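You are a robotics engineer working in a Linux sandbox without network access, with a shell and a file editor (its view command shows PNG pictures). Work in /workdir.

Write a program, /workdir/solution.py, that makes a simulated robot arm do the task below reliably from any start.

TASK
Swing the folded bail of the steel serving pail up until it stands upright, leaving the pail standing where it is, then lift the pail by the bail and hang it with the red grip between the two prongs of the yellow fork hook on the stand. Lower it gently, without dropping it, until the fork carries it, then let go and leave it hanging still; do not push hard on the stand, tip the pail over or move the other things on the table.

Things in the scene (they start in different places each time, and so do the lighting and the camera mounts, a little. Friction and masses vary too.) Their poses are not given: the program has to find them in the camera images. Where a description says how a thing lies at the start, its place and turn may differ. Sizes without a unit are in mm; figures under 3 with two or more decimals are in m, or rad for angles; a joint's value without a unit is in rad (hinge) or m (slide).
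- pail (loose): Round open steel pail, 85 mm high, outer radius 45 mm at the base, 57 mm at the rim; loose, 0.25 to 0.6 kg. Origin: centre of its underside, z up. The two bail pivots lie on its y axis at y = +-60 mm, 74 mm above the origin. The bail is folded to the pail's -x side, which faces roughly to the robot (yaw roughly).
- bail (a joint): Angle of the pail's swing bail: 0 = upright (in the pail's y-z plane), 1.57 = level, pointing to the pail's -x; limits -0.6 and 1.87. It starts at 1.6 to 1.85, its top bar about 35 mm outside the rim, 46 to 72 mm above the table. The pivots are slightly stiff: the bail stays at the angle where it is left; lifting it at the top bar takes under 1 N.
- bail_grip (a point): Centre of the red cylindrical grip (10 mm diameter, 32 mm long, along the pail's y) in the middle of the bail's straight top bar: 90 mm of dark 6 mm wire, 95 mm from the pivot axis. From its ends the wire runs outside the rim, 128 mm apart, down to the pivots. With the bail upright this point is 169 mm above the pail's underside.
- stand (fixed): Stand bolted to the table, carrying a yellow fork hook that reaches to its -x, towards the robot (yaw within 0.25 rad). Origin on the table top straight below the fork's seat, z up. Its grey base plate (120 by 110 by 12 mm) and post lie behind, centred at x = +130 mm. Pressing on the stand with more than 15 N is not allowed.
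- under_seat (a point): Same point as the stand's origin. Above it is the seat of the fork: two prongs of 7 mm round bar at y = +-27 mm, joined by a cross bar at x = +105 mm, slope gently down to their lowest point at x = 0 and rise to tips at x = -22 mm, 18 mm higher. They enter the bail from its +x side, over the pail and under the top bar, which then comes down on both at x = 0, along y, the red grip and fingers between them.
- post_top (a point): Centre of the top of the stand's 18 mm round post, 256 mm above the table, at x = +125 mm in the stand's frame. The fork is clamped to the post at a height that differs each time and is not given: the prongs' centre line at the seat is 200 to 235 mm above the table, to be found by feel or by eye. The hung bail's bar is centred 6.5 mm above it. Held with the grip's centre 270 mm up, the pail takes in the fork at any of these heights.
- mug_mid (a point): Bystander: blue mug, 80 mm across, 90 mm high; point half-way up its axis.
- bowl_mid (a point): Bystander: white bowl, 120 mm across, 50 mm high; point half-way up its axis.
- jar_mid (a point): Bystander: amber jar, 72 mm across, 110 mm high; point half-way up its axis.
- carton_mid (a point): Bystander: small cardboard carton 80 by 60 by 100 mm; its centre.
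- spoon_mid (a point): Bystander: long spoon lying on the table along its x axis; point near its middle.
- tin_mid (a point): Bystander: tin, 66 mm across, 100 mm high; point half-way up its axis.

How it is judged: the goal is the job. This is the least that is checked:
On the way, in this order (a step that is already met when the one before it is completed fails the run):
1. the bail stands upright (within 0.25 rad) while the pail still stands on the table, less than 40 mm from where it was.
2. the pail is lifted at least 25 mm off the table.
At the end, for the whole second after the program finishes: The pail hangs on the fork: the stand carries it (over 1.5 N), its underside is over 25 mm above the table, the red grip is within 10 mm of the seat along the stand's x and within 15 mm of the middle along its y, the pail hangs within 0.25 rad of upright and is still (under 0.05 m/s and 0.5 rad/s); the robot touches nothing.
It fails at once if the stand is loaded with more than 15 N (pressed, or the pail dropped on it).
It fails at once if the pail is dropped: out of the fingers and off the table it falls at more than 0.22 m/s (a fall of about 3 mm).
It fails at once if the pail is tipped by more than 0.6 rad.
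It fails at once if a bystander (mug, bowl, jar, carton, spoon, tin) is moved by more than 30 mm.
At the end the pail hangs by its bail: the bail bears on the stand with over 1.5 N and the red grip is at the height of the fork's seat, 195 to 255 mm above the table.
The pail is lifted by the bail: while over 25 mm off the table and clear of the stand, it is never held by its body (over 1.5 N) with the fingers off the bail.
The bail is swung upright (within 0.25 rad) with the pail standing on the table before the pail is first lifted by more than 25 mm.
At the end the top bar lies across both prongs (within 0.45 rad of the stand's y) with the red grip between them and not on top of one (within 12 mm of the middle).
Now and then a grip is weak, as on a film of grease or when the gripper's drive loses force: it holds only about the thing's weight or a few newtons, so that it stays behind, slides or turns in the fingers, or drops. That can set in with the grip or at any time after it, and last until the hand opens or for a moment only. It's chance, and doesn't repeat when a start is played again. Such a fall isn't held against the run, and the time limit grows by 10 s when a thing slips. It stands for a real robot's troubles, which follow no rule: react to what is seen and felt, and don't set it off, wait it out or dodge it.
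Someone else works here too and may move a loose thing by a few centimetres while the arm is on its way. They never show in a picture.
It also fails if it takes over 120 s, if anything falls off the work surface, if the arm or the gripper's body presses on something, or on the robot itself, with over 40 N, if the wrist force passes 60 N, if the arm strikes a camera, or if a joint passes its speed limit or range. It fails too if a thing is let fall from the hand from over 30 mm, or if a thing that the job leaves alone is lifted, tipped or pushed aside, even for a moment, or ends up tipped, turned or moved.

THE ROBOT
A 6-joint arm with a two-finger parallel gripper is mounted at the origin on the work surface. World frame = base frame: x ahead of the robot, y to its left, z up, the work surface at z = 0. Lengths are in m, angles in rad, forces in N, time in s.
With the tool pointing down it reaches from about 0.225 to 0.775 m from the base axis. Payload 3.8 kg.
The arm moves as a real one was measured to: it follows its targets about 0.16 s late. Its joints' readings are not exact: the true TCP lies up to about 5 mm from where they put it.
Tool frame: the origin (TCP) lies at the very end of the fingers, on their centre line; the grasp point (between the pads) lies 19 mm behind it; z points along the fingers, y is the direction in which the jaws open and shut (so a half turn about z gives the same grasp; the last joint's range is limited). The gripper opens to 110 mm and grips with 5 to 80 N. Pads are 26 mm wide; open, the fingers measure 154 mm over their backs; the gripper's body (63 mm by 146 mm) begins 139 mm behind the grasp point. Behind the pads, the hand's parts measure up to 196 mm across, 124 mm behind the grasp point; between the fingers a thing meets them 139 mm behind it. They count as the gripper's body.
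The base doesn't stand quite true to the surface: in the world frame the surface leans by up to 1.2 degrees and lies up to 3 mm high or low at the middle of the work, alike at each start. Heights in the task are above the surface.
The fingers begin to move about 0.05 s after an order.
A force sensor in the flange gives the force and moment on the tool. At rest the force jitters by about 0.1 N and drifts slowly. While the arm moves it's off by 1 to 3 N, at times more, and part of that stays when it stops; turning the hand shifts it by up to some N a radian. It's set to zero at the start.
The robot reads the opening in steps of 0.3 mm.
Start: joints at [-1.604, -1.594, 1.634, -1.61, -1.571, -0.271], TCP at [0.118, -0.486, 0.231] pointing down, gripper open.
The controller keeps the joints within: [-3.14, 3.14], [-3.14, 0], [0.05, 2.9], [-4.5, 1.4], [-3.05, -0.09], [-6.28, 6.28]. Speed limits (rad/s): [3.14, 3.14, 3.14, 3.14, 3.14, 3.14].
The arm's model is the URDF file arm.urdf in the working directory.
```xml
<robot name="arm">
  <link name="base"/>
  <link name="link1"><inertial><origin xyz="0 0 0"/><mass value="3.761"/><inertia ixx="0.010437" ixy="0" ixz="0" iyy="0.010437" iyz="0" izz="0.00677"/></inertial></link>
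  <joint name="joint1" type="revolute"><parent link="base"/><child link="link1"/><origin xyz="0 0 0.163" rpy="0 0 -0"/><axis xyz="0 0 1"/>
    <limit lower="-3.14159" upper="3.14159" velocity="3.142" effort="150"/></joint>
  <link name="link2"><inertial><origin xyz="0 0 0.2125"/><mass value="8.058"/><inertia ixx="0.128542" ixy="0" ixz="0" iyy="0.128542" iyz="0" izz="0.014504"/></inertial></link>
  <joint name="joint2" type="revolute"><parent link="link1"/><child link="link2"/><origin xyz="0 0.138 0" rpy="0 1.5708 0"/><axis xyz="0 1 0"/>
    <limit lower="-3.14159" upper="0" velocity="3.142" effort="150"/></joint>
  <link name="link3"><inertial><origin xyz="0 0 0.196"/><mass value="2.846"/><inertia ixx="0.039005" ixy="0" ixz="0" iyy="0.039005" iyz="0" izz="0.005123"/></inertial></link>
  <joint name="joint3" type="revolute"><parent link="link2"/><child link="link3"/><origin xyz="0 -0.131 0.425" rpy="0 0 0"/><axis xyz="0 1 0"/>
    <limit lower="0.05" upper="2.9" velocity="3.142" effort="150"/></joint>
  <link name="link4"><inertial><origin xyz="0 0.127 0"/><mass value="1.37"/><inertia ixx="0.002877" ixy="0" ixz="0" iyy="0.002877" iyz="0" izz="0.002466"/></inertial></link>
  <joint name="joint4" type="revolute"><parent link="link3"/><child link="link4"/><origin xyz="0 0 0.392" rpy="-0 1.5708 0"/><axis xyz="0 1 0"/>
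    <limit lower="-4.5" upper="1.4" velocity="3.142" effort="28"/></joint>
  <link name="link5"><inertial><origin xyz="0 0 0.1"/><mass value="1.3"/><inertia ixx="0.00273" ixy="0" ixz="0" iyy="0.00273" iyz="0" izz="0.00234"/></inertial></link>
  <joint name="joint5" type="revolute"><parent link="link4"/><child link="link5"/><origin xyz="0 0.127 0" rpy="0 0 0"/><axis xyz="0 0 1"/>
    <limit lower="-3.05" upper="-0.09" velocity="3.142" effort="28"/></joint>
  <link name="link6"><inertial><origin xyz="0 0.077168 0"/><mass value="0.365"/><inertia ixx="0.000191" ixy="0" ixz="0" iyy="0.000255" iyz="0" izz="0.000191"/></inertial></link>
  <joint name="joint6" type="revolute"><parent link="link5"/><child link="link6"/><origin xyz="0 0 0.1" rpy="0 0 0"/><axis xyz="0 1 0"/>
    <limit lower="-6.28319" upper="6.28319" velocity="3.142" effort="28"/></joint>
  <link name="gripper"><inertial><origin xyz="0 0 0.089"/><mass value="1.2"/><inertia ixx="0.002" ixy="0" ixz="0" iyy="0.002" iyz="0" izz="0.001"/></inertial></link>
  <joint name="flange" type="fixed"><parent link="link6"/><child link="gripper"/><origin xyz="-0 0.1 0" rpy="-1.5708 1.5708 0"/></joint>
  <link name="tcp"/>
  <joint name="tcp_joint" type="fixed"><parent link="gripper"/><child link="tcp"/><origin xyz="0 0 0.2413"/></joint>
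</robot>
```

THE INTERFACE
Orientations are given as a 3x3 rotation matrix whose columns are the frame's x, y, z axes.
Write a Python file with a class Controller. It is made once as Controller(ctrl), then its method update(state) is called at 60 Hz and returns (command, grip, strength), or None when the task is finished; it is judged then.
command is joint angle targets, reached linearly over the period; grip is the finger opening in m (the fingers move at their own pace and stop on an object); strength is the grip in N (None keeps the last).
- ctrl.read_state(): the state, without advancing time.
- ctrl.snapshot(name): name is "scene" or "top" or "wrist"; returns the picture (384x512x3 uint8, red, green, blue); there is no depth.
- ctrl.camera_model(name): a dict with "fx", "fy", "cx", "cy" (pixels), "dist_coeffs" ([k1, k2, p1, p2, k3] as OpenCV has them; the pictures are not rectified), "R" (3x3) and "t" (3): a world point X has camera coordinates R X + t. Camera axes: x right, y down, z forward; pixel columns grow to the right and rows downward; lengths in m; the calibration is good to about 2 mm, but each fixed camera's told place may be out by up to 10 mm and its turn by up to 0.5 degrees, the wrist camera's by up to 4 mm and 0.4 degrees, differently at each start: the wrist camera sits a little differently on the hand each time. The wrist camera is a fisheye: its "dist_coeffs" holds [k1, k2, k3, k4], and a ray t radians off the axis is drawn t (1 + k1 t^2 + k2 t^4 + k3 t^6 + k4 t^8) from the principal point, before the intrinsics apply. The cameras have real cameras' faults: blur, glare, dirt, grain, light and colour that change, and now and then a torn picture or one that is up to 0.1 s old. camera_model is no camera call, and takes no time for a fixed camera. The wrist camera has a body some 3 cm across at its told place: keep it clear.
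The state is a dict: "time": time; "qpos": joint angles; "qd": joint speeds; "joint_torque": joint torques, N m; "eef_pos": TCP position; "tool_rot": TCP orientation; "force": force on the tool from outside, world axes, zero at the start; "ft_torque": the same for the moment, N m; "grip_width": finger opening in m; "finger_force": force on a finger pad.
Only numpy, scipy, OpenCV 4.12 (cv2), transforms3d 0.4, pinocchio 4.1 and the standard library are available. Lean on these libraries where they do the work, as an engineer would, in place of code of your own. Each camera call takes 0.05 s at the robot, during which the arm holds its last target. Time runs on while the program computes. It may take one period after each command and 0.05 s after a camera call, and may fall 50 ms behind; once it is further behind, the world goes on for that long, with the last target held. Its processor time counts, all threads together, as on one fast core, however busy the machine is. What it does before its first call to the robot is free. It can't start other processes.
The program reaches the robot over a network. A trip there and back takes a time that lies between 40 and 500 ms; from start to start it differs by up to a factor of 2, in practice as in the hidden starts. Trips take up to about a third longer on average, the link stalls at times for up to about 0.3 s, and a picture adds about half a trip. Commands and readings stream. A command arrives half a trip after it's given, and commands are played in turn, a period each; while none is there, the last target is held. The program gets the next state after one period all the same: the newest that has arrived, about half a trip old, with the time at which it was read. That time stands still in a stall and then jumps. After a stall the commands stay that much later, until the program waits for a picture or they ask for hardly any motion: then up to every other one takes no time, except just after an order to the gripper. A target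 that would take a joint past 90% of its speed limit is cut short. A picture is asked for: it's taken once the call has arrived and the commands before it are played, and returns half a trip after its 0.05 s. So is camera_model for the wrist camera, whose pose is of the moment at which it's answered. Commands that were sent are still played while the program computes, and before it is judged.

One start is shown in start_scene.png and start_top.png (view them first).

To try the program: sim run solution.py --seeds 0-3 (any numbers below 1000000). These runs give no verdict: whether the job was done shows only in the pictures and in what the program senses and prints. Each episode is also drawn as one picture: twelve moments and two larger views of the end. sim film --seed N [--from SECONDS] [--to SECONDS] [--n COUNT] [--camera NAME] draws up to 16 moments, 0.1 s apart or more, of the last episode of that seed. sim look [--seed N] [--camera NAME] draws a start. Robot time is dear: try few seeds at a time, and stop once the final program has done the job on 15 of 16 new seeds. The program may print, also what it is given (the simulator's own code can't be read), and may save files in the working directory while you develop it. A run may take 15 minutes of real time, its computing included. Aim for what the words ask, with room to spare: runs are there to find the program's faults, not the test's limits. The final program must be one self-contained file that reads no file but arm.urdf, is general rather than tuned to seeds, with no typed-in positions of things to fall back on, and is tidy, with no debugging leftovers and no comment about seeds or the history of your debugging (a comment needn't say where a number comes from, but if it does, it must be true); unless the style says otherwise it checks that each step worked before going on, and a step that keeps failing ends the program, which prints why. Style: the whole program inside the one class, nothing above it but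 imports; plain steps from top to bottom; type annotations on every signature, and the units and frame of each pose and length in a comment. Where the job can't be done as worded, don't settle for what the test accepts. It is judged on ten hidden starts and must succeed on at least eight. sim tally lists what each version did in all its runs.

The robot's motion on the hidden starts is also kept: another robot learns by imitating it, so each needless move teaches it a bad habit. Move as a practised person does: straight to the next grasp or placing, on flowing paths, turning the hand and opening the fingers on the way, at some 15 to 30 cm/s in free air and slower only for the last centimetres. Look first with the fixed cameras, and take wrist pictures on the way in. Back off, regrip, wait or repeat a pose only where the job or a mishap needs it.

View /workdir/start_scene.png

View /workdir/start_top.png

```bash
cd /workdir; ls -la; sim --help; cat arm.urdf | head -5; nproc; python3 -V; sim tally
```

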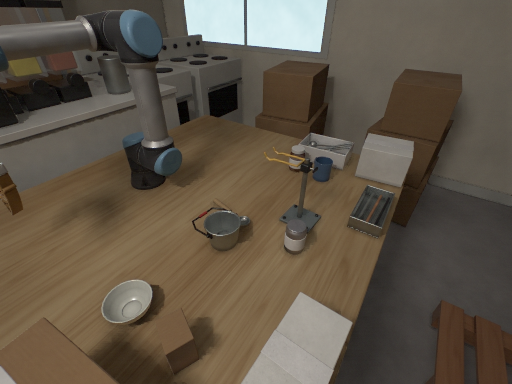

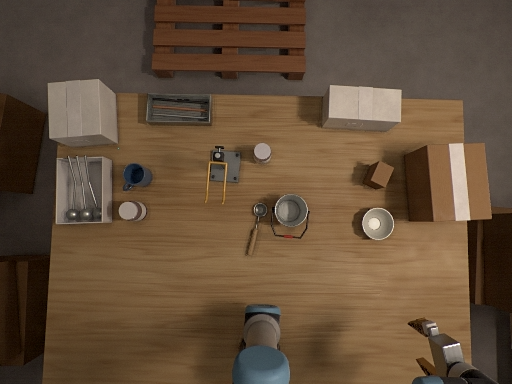

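```text
total 508
drwxr-xr-x  3 agent agent   4096 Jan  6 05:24 .
drwxr-xr-x 23 root  root    4096 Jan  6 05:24 ..
-rw-r--r--  1 agent agent   2853 Jan  1  1970 arm.urdf
drwxr-xr-x  2 agent agent   4096 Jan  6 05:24 pics
-rw-r--r--  1 agent agent 245623 Jan  1  1970 start_scene.png
-rw-r--r--  1 agent agent 257548 Jan  1  1970 start_top.png
usage: sim [-h] {run,look,film,tally} ...

positional arguments:
  {run,look,film,tally}

options:
  -h, --help            show this help message and exit
<robot name="arm">
  <link name="base"/>
  <link name="link1"><inertial><origin xyz="0 0 0"/><mass value="3.761"/><inertia ixx="0.010437" ixy="0" ixz="0" iyy="0.010437" iyz="0" izz="0.00677"/></inertial></link>
  <joint name="joint1" type="revolute"><parent link="base"/><child link="link1"/><origin xyz="0 0 0.163" rpy="0 0 -0"/><axis xyz="0 0 1"/>
    <limit lower="-3.14159" upper="3.14159" velocity="3.142" effort="150"/></joint>
4
Python 3.13.15
no runs yet
```

```bash
cd /workdir; sim run --help; sim look --help; sim film --help; ls pics; for s in 1 2 3; do sim look --seed $s; done; ls pics; python3 -c "import matplotlib, PIL; print('ok')"
```

```text
usage: sim run [-h] [--seeds SEEDS] [--film] program

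positional arguments:
  program

options:
  -h, --help     show this help message and exit
  --seeds SEEDS
  --film
usage: sim look [-h] [--seed SEED] [--camera CAMERA]

options:
  -h, --help       show this help message and exit
  --seed SEED
  --camera CAMERA
usage: sim film [-h] [--seed SEED] [--from START] [--to STOP] [--n N]
                [--camera CAMERA]

options:
  -h, --help       show this help message and exit
  --seed SEED
  --from START
  --to STOP
  --n N
  --camera CAMERA
picture: /workdir/pics/look_1.png
picture: /workdir/pics/look_2.png
picture: /workdir/pics/look_3.png
look_1.png
look_2.png
look_3.png
Traceback (most recent call last):
  File "<string>", line 1, in <module>
    import matplotlib, PIL; print('ok')
    ^^^^^^^^^^^^^^^^^^^^^^
ModuleNotFoundError: No module named 'matplotlib'
```

View /workdir/pics/look_1.png

View /workdir/pics/look_2.png

View /workdir/pics/look_3.png

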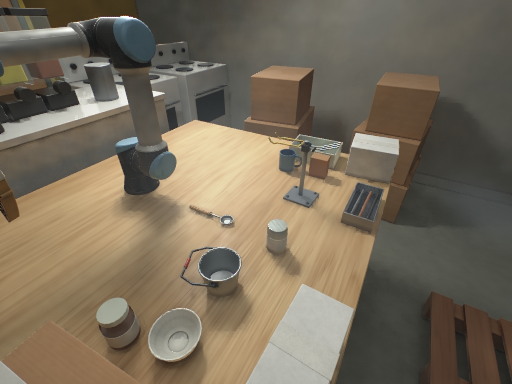

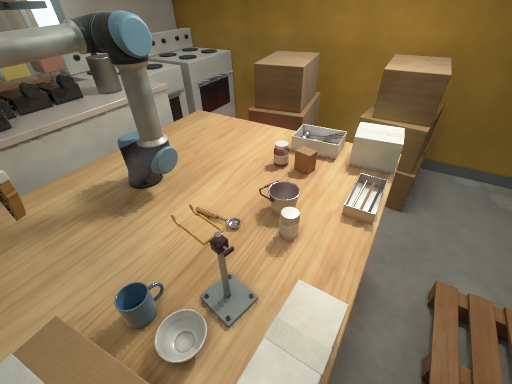

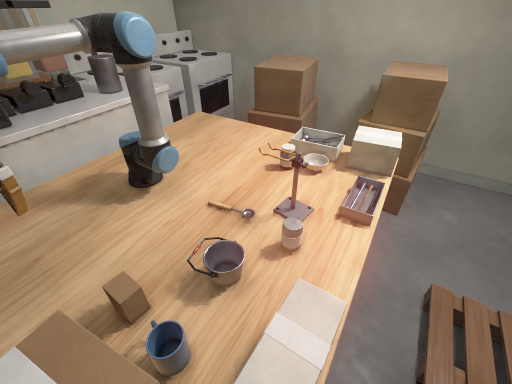

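```bash
cd /workdir; mkdir -p dev data; cat > dev/probe.py <<'E'
import numpy as np, cv2, pickle, time, os
class Controller:
    def __init__(s, ctrl):
        s.c=ctrl
        st=ctrl.read_state(); print(st)
        d={}
        for n in ['top','scene','wrist']:
            d[n]=ctrl.snapshot(n); d[n+'_m']=ctrl.camera_model(n); print(n,d[n+'_m'],ctrl.read_state()['time'])
        d['st']=ctrl.read_state()
        k=len(os.listdir('/workdir/data'))
        pickle.dump(d,open(f'/workdir/data/probe{k}.pkl','wb'))
        s.n=0
    def update(s,st):
        s.n+=1
        if s.n<10: print(st['time'])
        else: return None
        return st['qpos'],0.11,None
E
sim run dev/probe.py --seeds 0; ls data pics; for s in $(seq 0 15); do sim look --seed $s --camera top; done; ls pics
```

```text
seed 0: ran (3.03 s)
  peaks (forces smoothed over 0.04 s; joint_speed as a share of its limit): {'wrist_N': 0.04, 'joint_speed': 0.0}
  printed:
    {'time': 0.0, 'qpos': array([-1.604304, -1.594296,  1.6338  , -1.610304, -1.5708  , -0.271308]), 'qd': array([ 0.00032489, -0.00010302, -0.00024338, -0.00064513, -0.00034707,
           -0.00026695]), 'joint_torque': array([ 4.03254046e-01, -2.36802213e+01, -2.45415597e+01, -2.80314007e+00,
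            2.57798628e-02,  3.09762872e-03]), 'eef_pos': array([ 0.1177856 , -0.48592773,  0.23110148]), 'tool_rot': array([[-2.35565427e-01,  9.71858493e-01, -3.79420075e-06],
           [ 9.71858493e-01,  2.35565427e-01, -3.54808570e-06],
           [-2.55445470e-06, -4.52323254e-06, -1.00000000e+00]]), 'force': array([0., 0., 0.]), 'ft_torque': array([-4.31535742e-05, -6.07184576e-04,  3.67292265e-04]), 'finger_force': 0.0, 'grip_width': 0.11046}
    top {'fx': 345.12, 'fy': 344.74666666666667, 'cx': 263.21733333333333, 'cy': 191.98, 'dist_coeffs': array([-5.457e-02,  6.415e-02,  2.800e-04, -1.000e-05, -2.073e-02]), 'R': array([[-0.01014142, -0.99994274,  0.00341512],
           [-0.99508518,  0.0097556 , -0.09854094],
           [ 0.09850198, -0.00439768, -0.99512714]]), 't': array([0.00188529, 0.61236096, 1.24758316])} 0.2667
    scene {'fx': 263.04, 'fy': 263.04, 'cx': 255.5, 'cy': 191.5, 'dist_coeffs': array([-0.0076,  0.0103,  0.    ,  0.    ,  0.    ]), 'R': array([[ 0.86221626,  0.5063625 , -0.01342125],
           [ 0.29386791, -0.5216179 , -0.80097217],
           [-0.41258304,  0.68666716, -0.59855112]]), 't': array([-0.50681849, -0.0361753 ,  1.20919978])} 0.7
    wrist {'fx': 189.64000000000001, 'fy': 190.08, 'cx': 255.5, 'cy': 191.5, 'dist_coeffs': array([0.3497, 0.0012, 0.    , 0.    ]), 'R': array([[-9.71847750e-01, -2.35609285e-01,  4.64336634e-04],
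           [-2.29699415e-01,  9.47905526e-01,  2.20710879e-01],
           [-5.24416798e-02,  2.14390714e-01, -9.75339168e-01]]), 't': array([-0.00494567,  0.46023037,  0.56826123])} 1.3667
    1.3667
    1.3833
    1.4
    1.4
    1.4167
    1.4333
    1.45
    1.4667
    1.4833
seed 0 drawn, picture: /workdir/pics/film_1_0.png
1 run
data:
probe0.pkl

pics:
film_1_0.png
look_1.png
look_2.png
look_3.png
picture: /workdir/pics/look_4.png
picture: /workdir/pics/look_5.png
picture: /workdir/pics/look_6.png
picture: /workdir/pics/look_7.png
picture: /workdir/pics/look_8.png
picture: /workdir/pics/look_9.png
picture: /workdir/pics/look_10.png
picture: /workdir/pics/look_11.png
picture: /workdir/pics/look_12.png
picture: /workdir/pics/look_13.png
picture: /workdir/pics/look_14.png
picture: /workdir/pics/look_15.png
picture: /workdir/pics/look_16.png
picture: /workdir/pics/look_17.png
picture: /workdir/pics/look_18.png
picture: /workdir/pics/look_19.png
film_1_0.png
look_1.png
look_10.png
look_11.png
look_12.png
look_13.png
look_14.png
look_15.png
look_16.png
look_17.png
look_18.png
look_19.png
look_2.png
look_3.png
look_4.png
look_5.png
look_6.png
look_7.png
look_8.png
look_9.png
```

```bash
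cd /workdir; python3 -c "
import cv2,numpy as np,pickle
ims=[cv2.imread(f'pics/look_{i}.png') for i in range(4,20)]
cr=[cv2.resize(i[100:290,100:430],None,fx=1.4,fy=1.4,interpolation=cv2.INTER_CUBIC) for i in ims]
cv2.imwrite('dev/m.png',np.vstack([np.hstack(cr[k*4:k*4+4]) for k in range(4)]))
d=pickle.load(open('data/probe0.pkl','rb'))
cv2.imwrite('dev/w.png',cv2.resize(d['wrist'][...,::-1],None,fx=2,fy=2))
m=d['wrist_m'];st=d['st']
C=-m['R'].T@m['t'];print(st['tool_rot'].T@(C-st['eef_pos']), st['tool_rot'].T@m['R'].T)
for n in ['top','scene']:
  m=d[n+'_m'];print(-m['R'].T@m['t'])
"
```

View /workdir/dev/m.png

View /workdir/dev/w.png

View /workdir/pics/film_1_0.png

```text
[-0.07430522 -0.0047132  -0.22157226] [[-5.71504360e-05  9.75341265e-01  2.20702093e-01]
 [-9.99999891e-01  4.64504535e-05 -4.64225204e-04]
 [-4.63029710e-04 -2.20702095e-01  9.75341156e-01]]
[0.48648102 0.0013977  1.30184004]
[ 0.94651323 -0.59255358  0.68799034]
```

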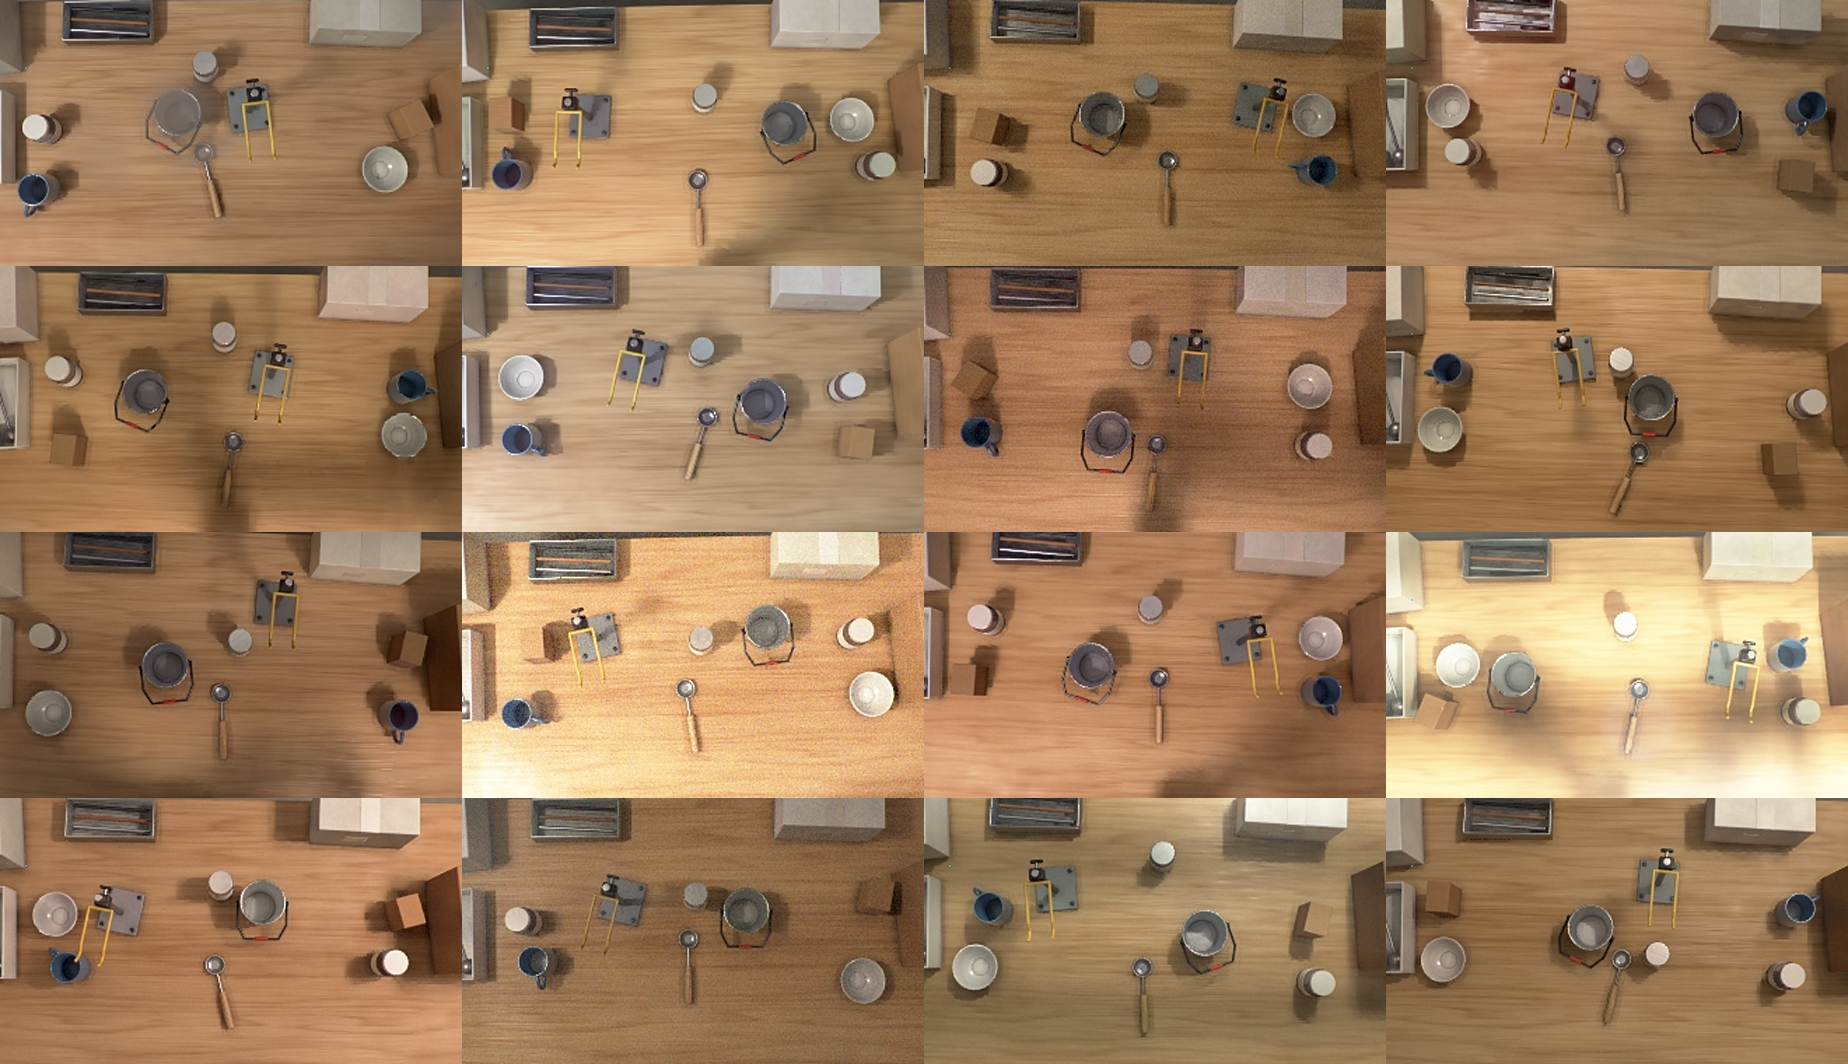

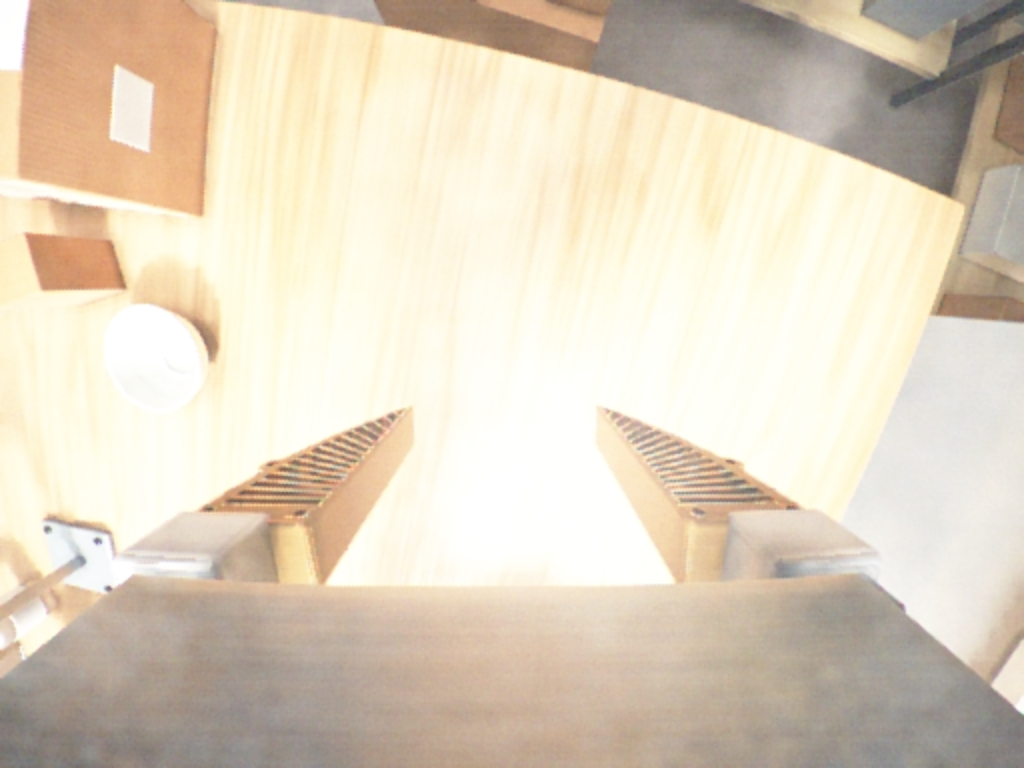

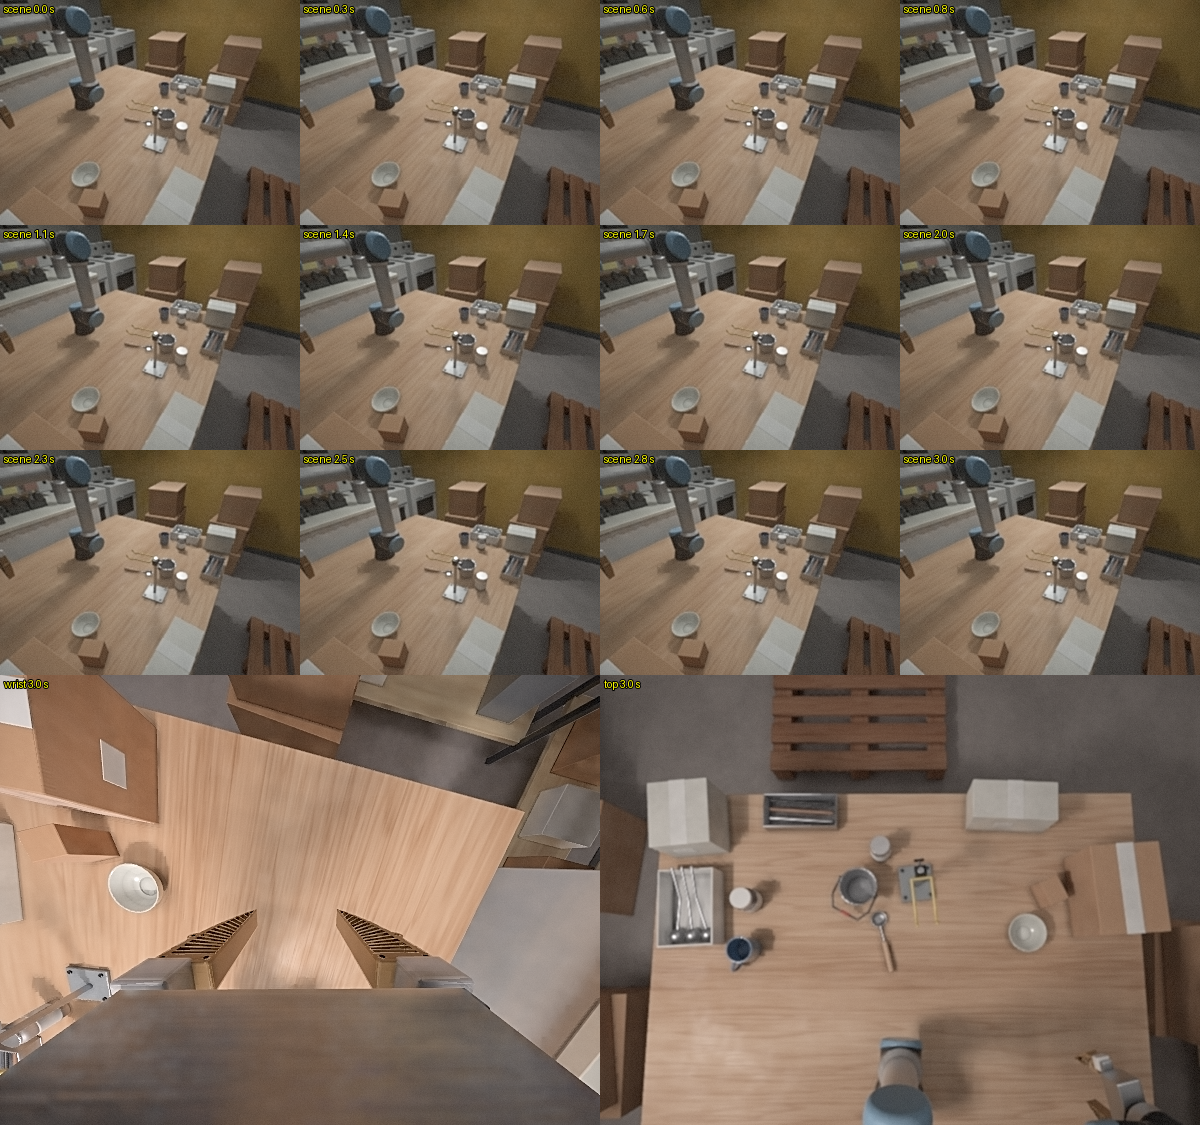

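```bash
cd /workdir; mkdir -p looks; for s in $(seq 0 15); do cp pics/look_$((s+4)).png looks/top_$s.png; done
time (for s in $(seq 16 47); do f=$(sim look --seed $s --camera top | awk '{print $2}'); mv $f looks/top_$s.png; done; for s in $(seq 0 47); do f=$(sim look --seed $s --camera scene | awk '{print $2}'); mv $f looks/scene_$s.png; done); sim tally
python3 -c "
import cv2,numpy as np,pickle
ims=[cv2.imread(f'looks/top_{i}.png') for i in range(16,48)]
cr=[cv2.resize(i[115:275,120:410],None,fx=1.5,fy=1.5,interpolation=cv2.INTER_CUBIC) for i in ims]
cv2.imwrite('dev/m.png',np.vstack([np.hstack(cr[k*4:k*4+4]) for k in range(8)]))
d=pickle.load(open('data/probe0.pkl','rb'))
cv2.imwrite('dev/w.png',cv2.resize(np.hstack([d['top'][130:250,190:330,::-1],d['scene'][140:260,200:340,::-1]]),None,fx=6,fy=6,interpolation=cv2.INTER_CUBIC))
"
```

View /workdir/dev/m.png

View /workdir/dev/w.png

```text
version 1, dev/probe.py: 1 runs, on seeds 0; peak wrist force 0 N, highest fall 0 mm, largest shift of a thing to be left alone 0 mm
The program as it stands hasn't run.

real	1m40.289s
user	0m2.271s
sys	0m0.565s
```

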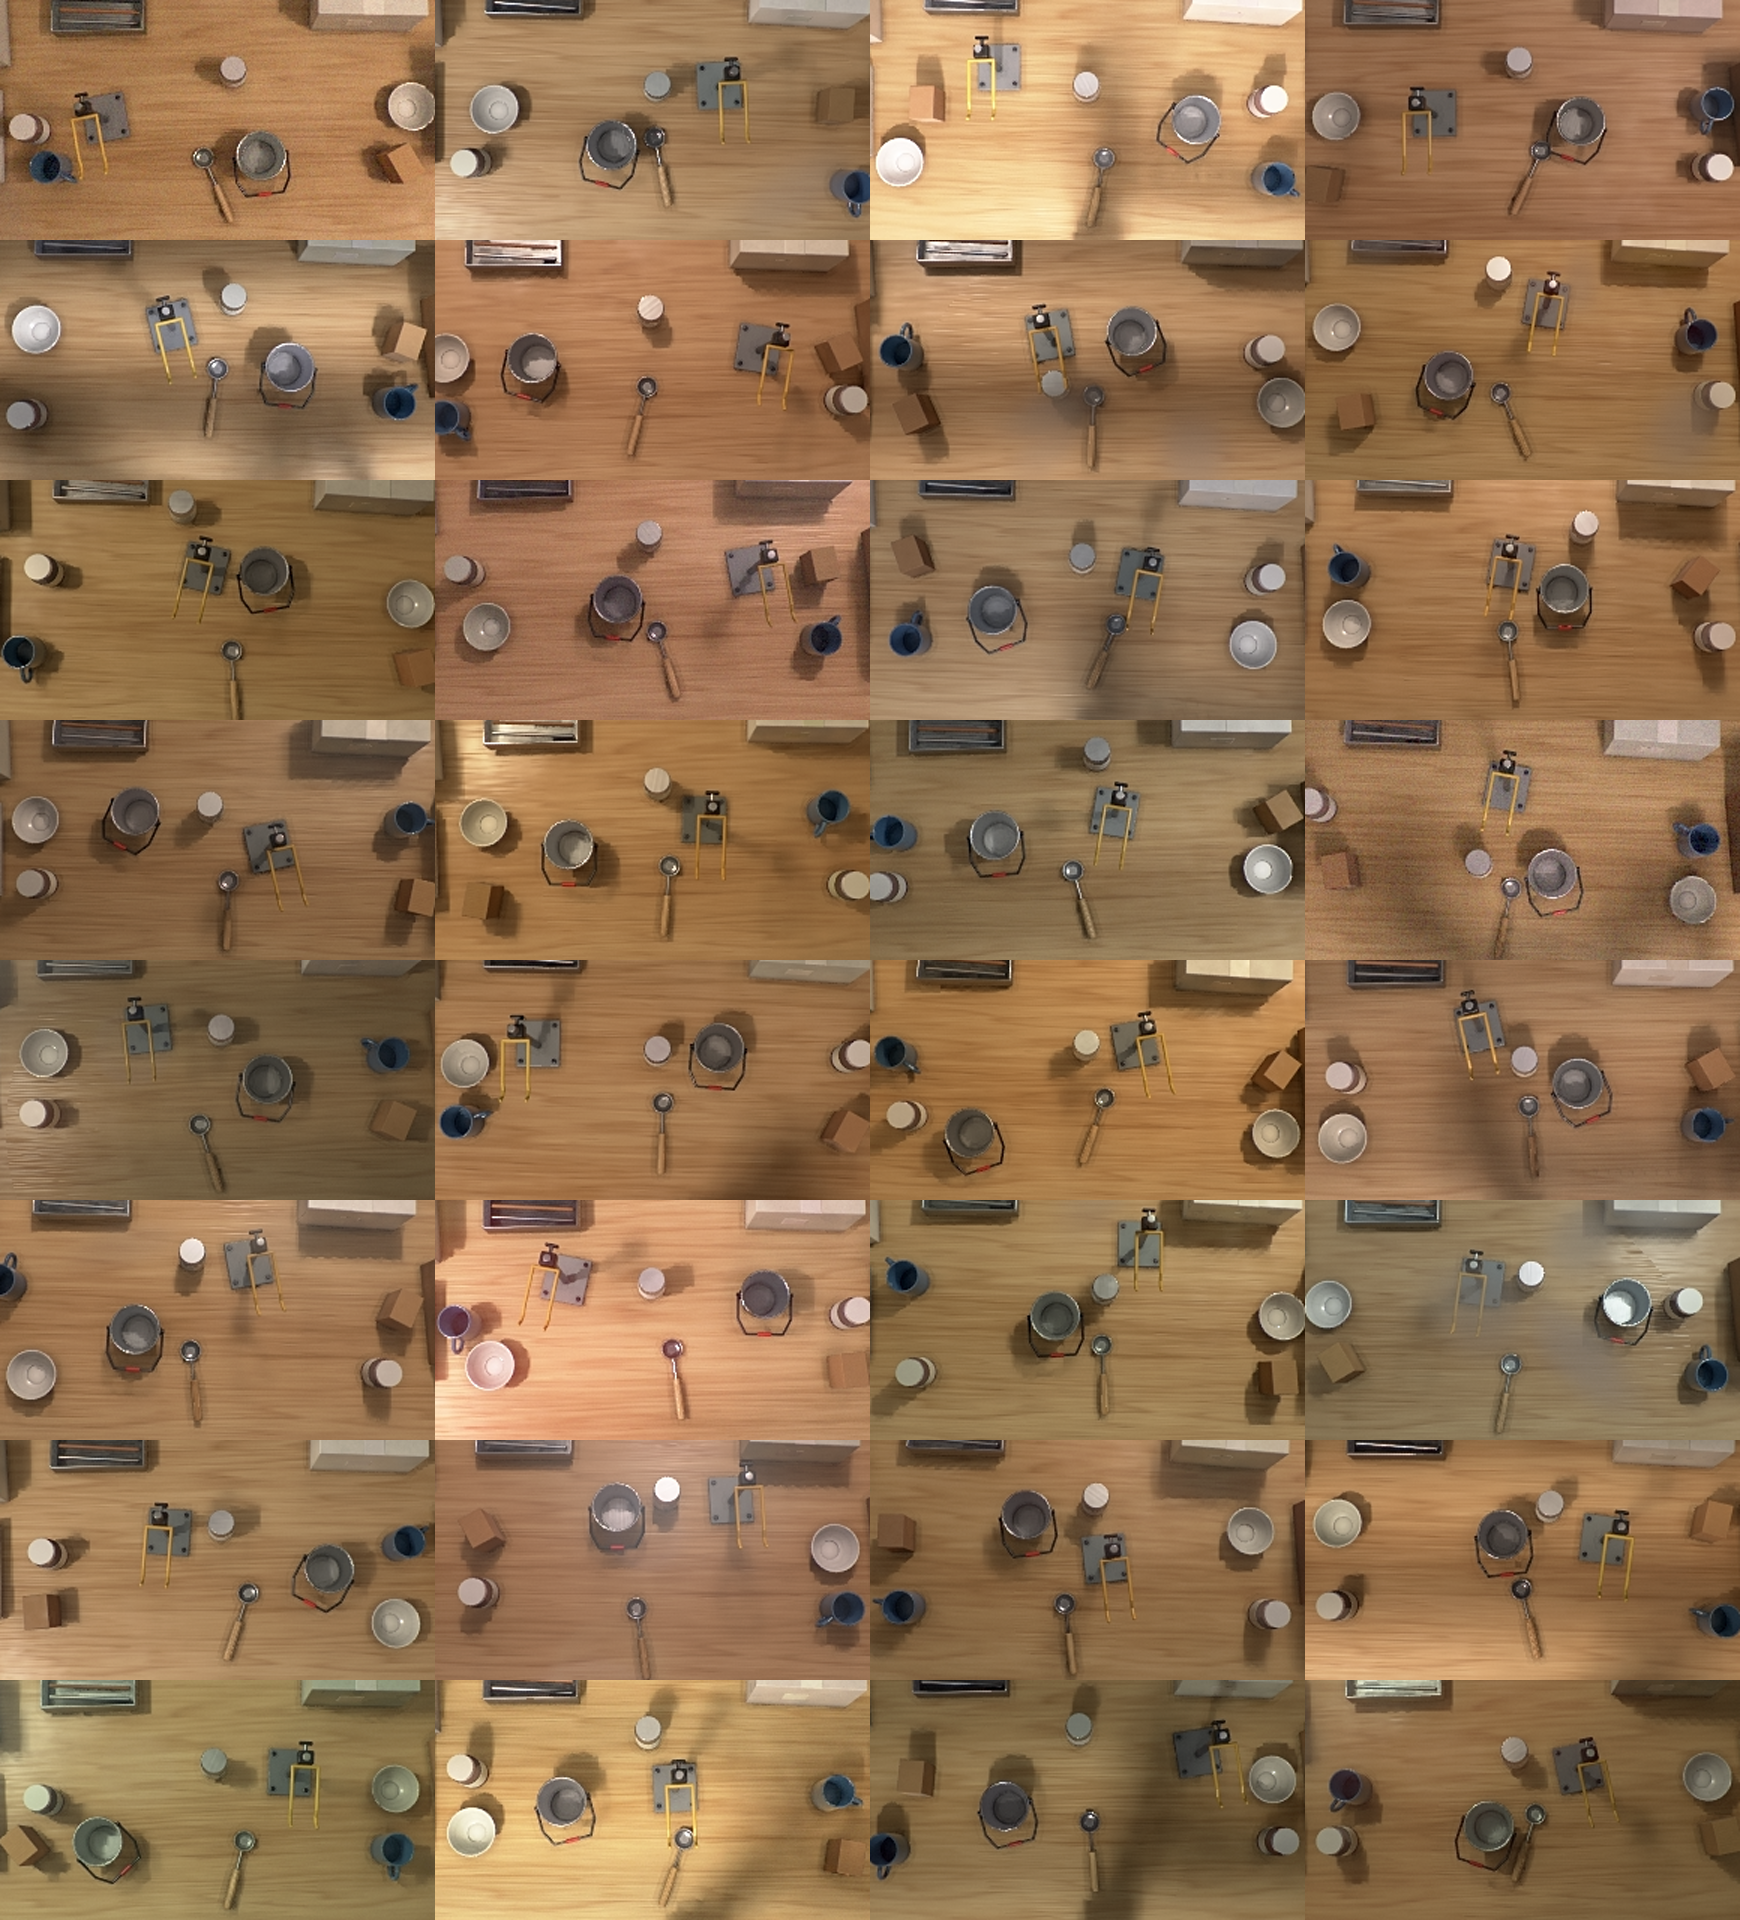

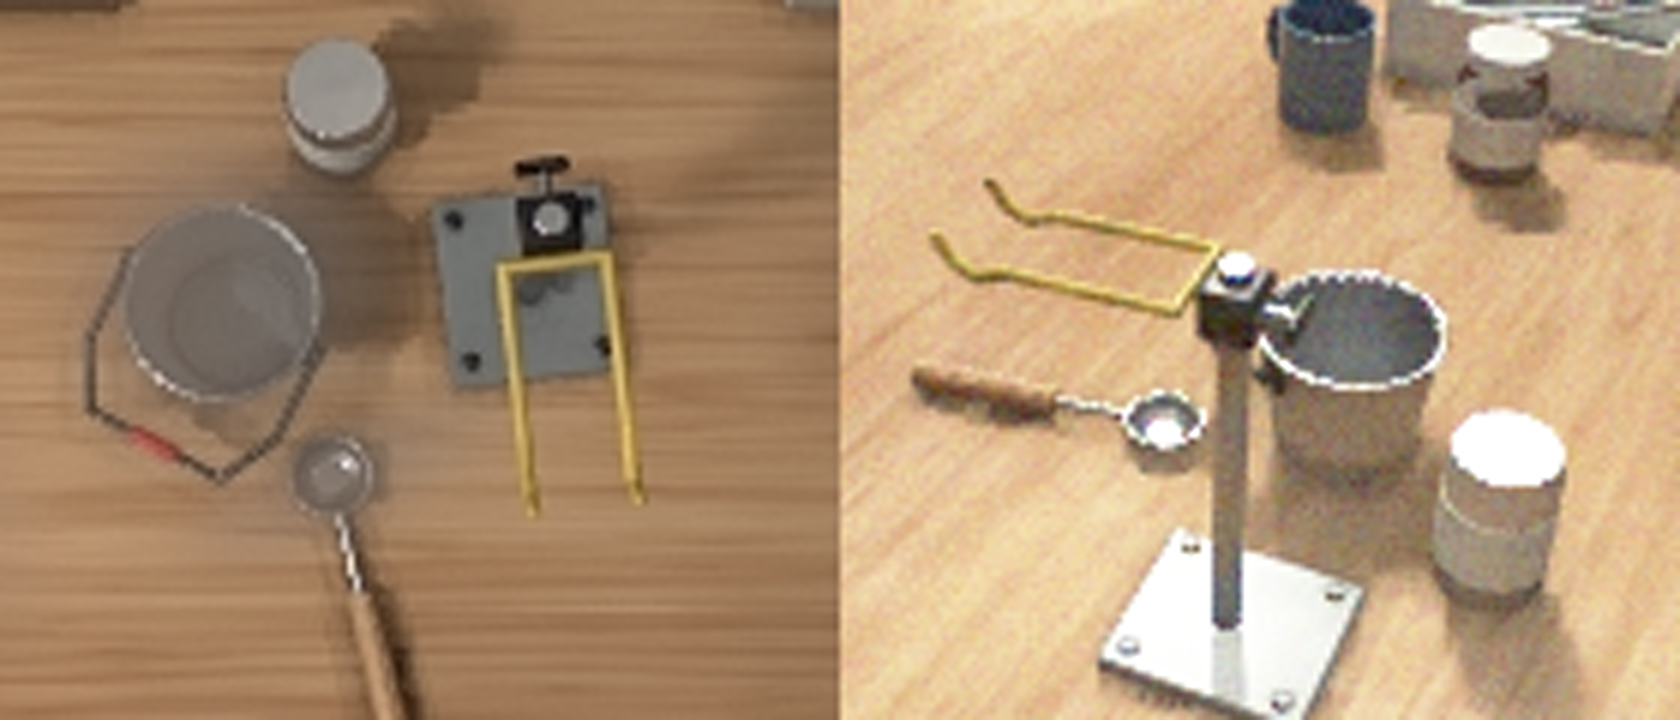

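```bash
cd /workdir; python3 -c "
import cv2,numpy as np,pickle
r=[]
for s in [22,15,42,24]:
  a=cv2.imread(f'looks/top_{s}.png')[120:260,180:340];b=cv2.imread(f'looks/scene_{s}.png')[130:270,190:350]
  r.append(cv2.resize(np.vstack([a,b]),None,fx=3,fy=3,interpolation=cv2.INTER_CUBIC))
cv2.imwrite('dev/w.png',np.hstack(r))
"
```

View /workdir/dev/w.png

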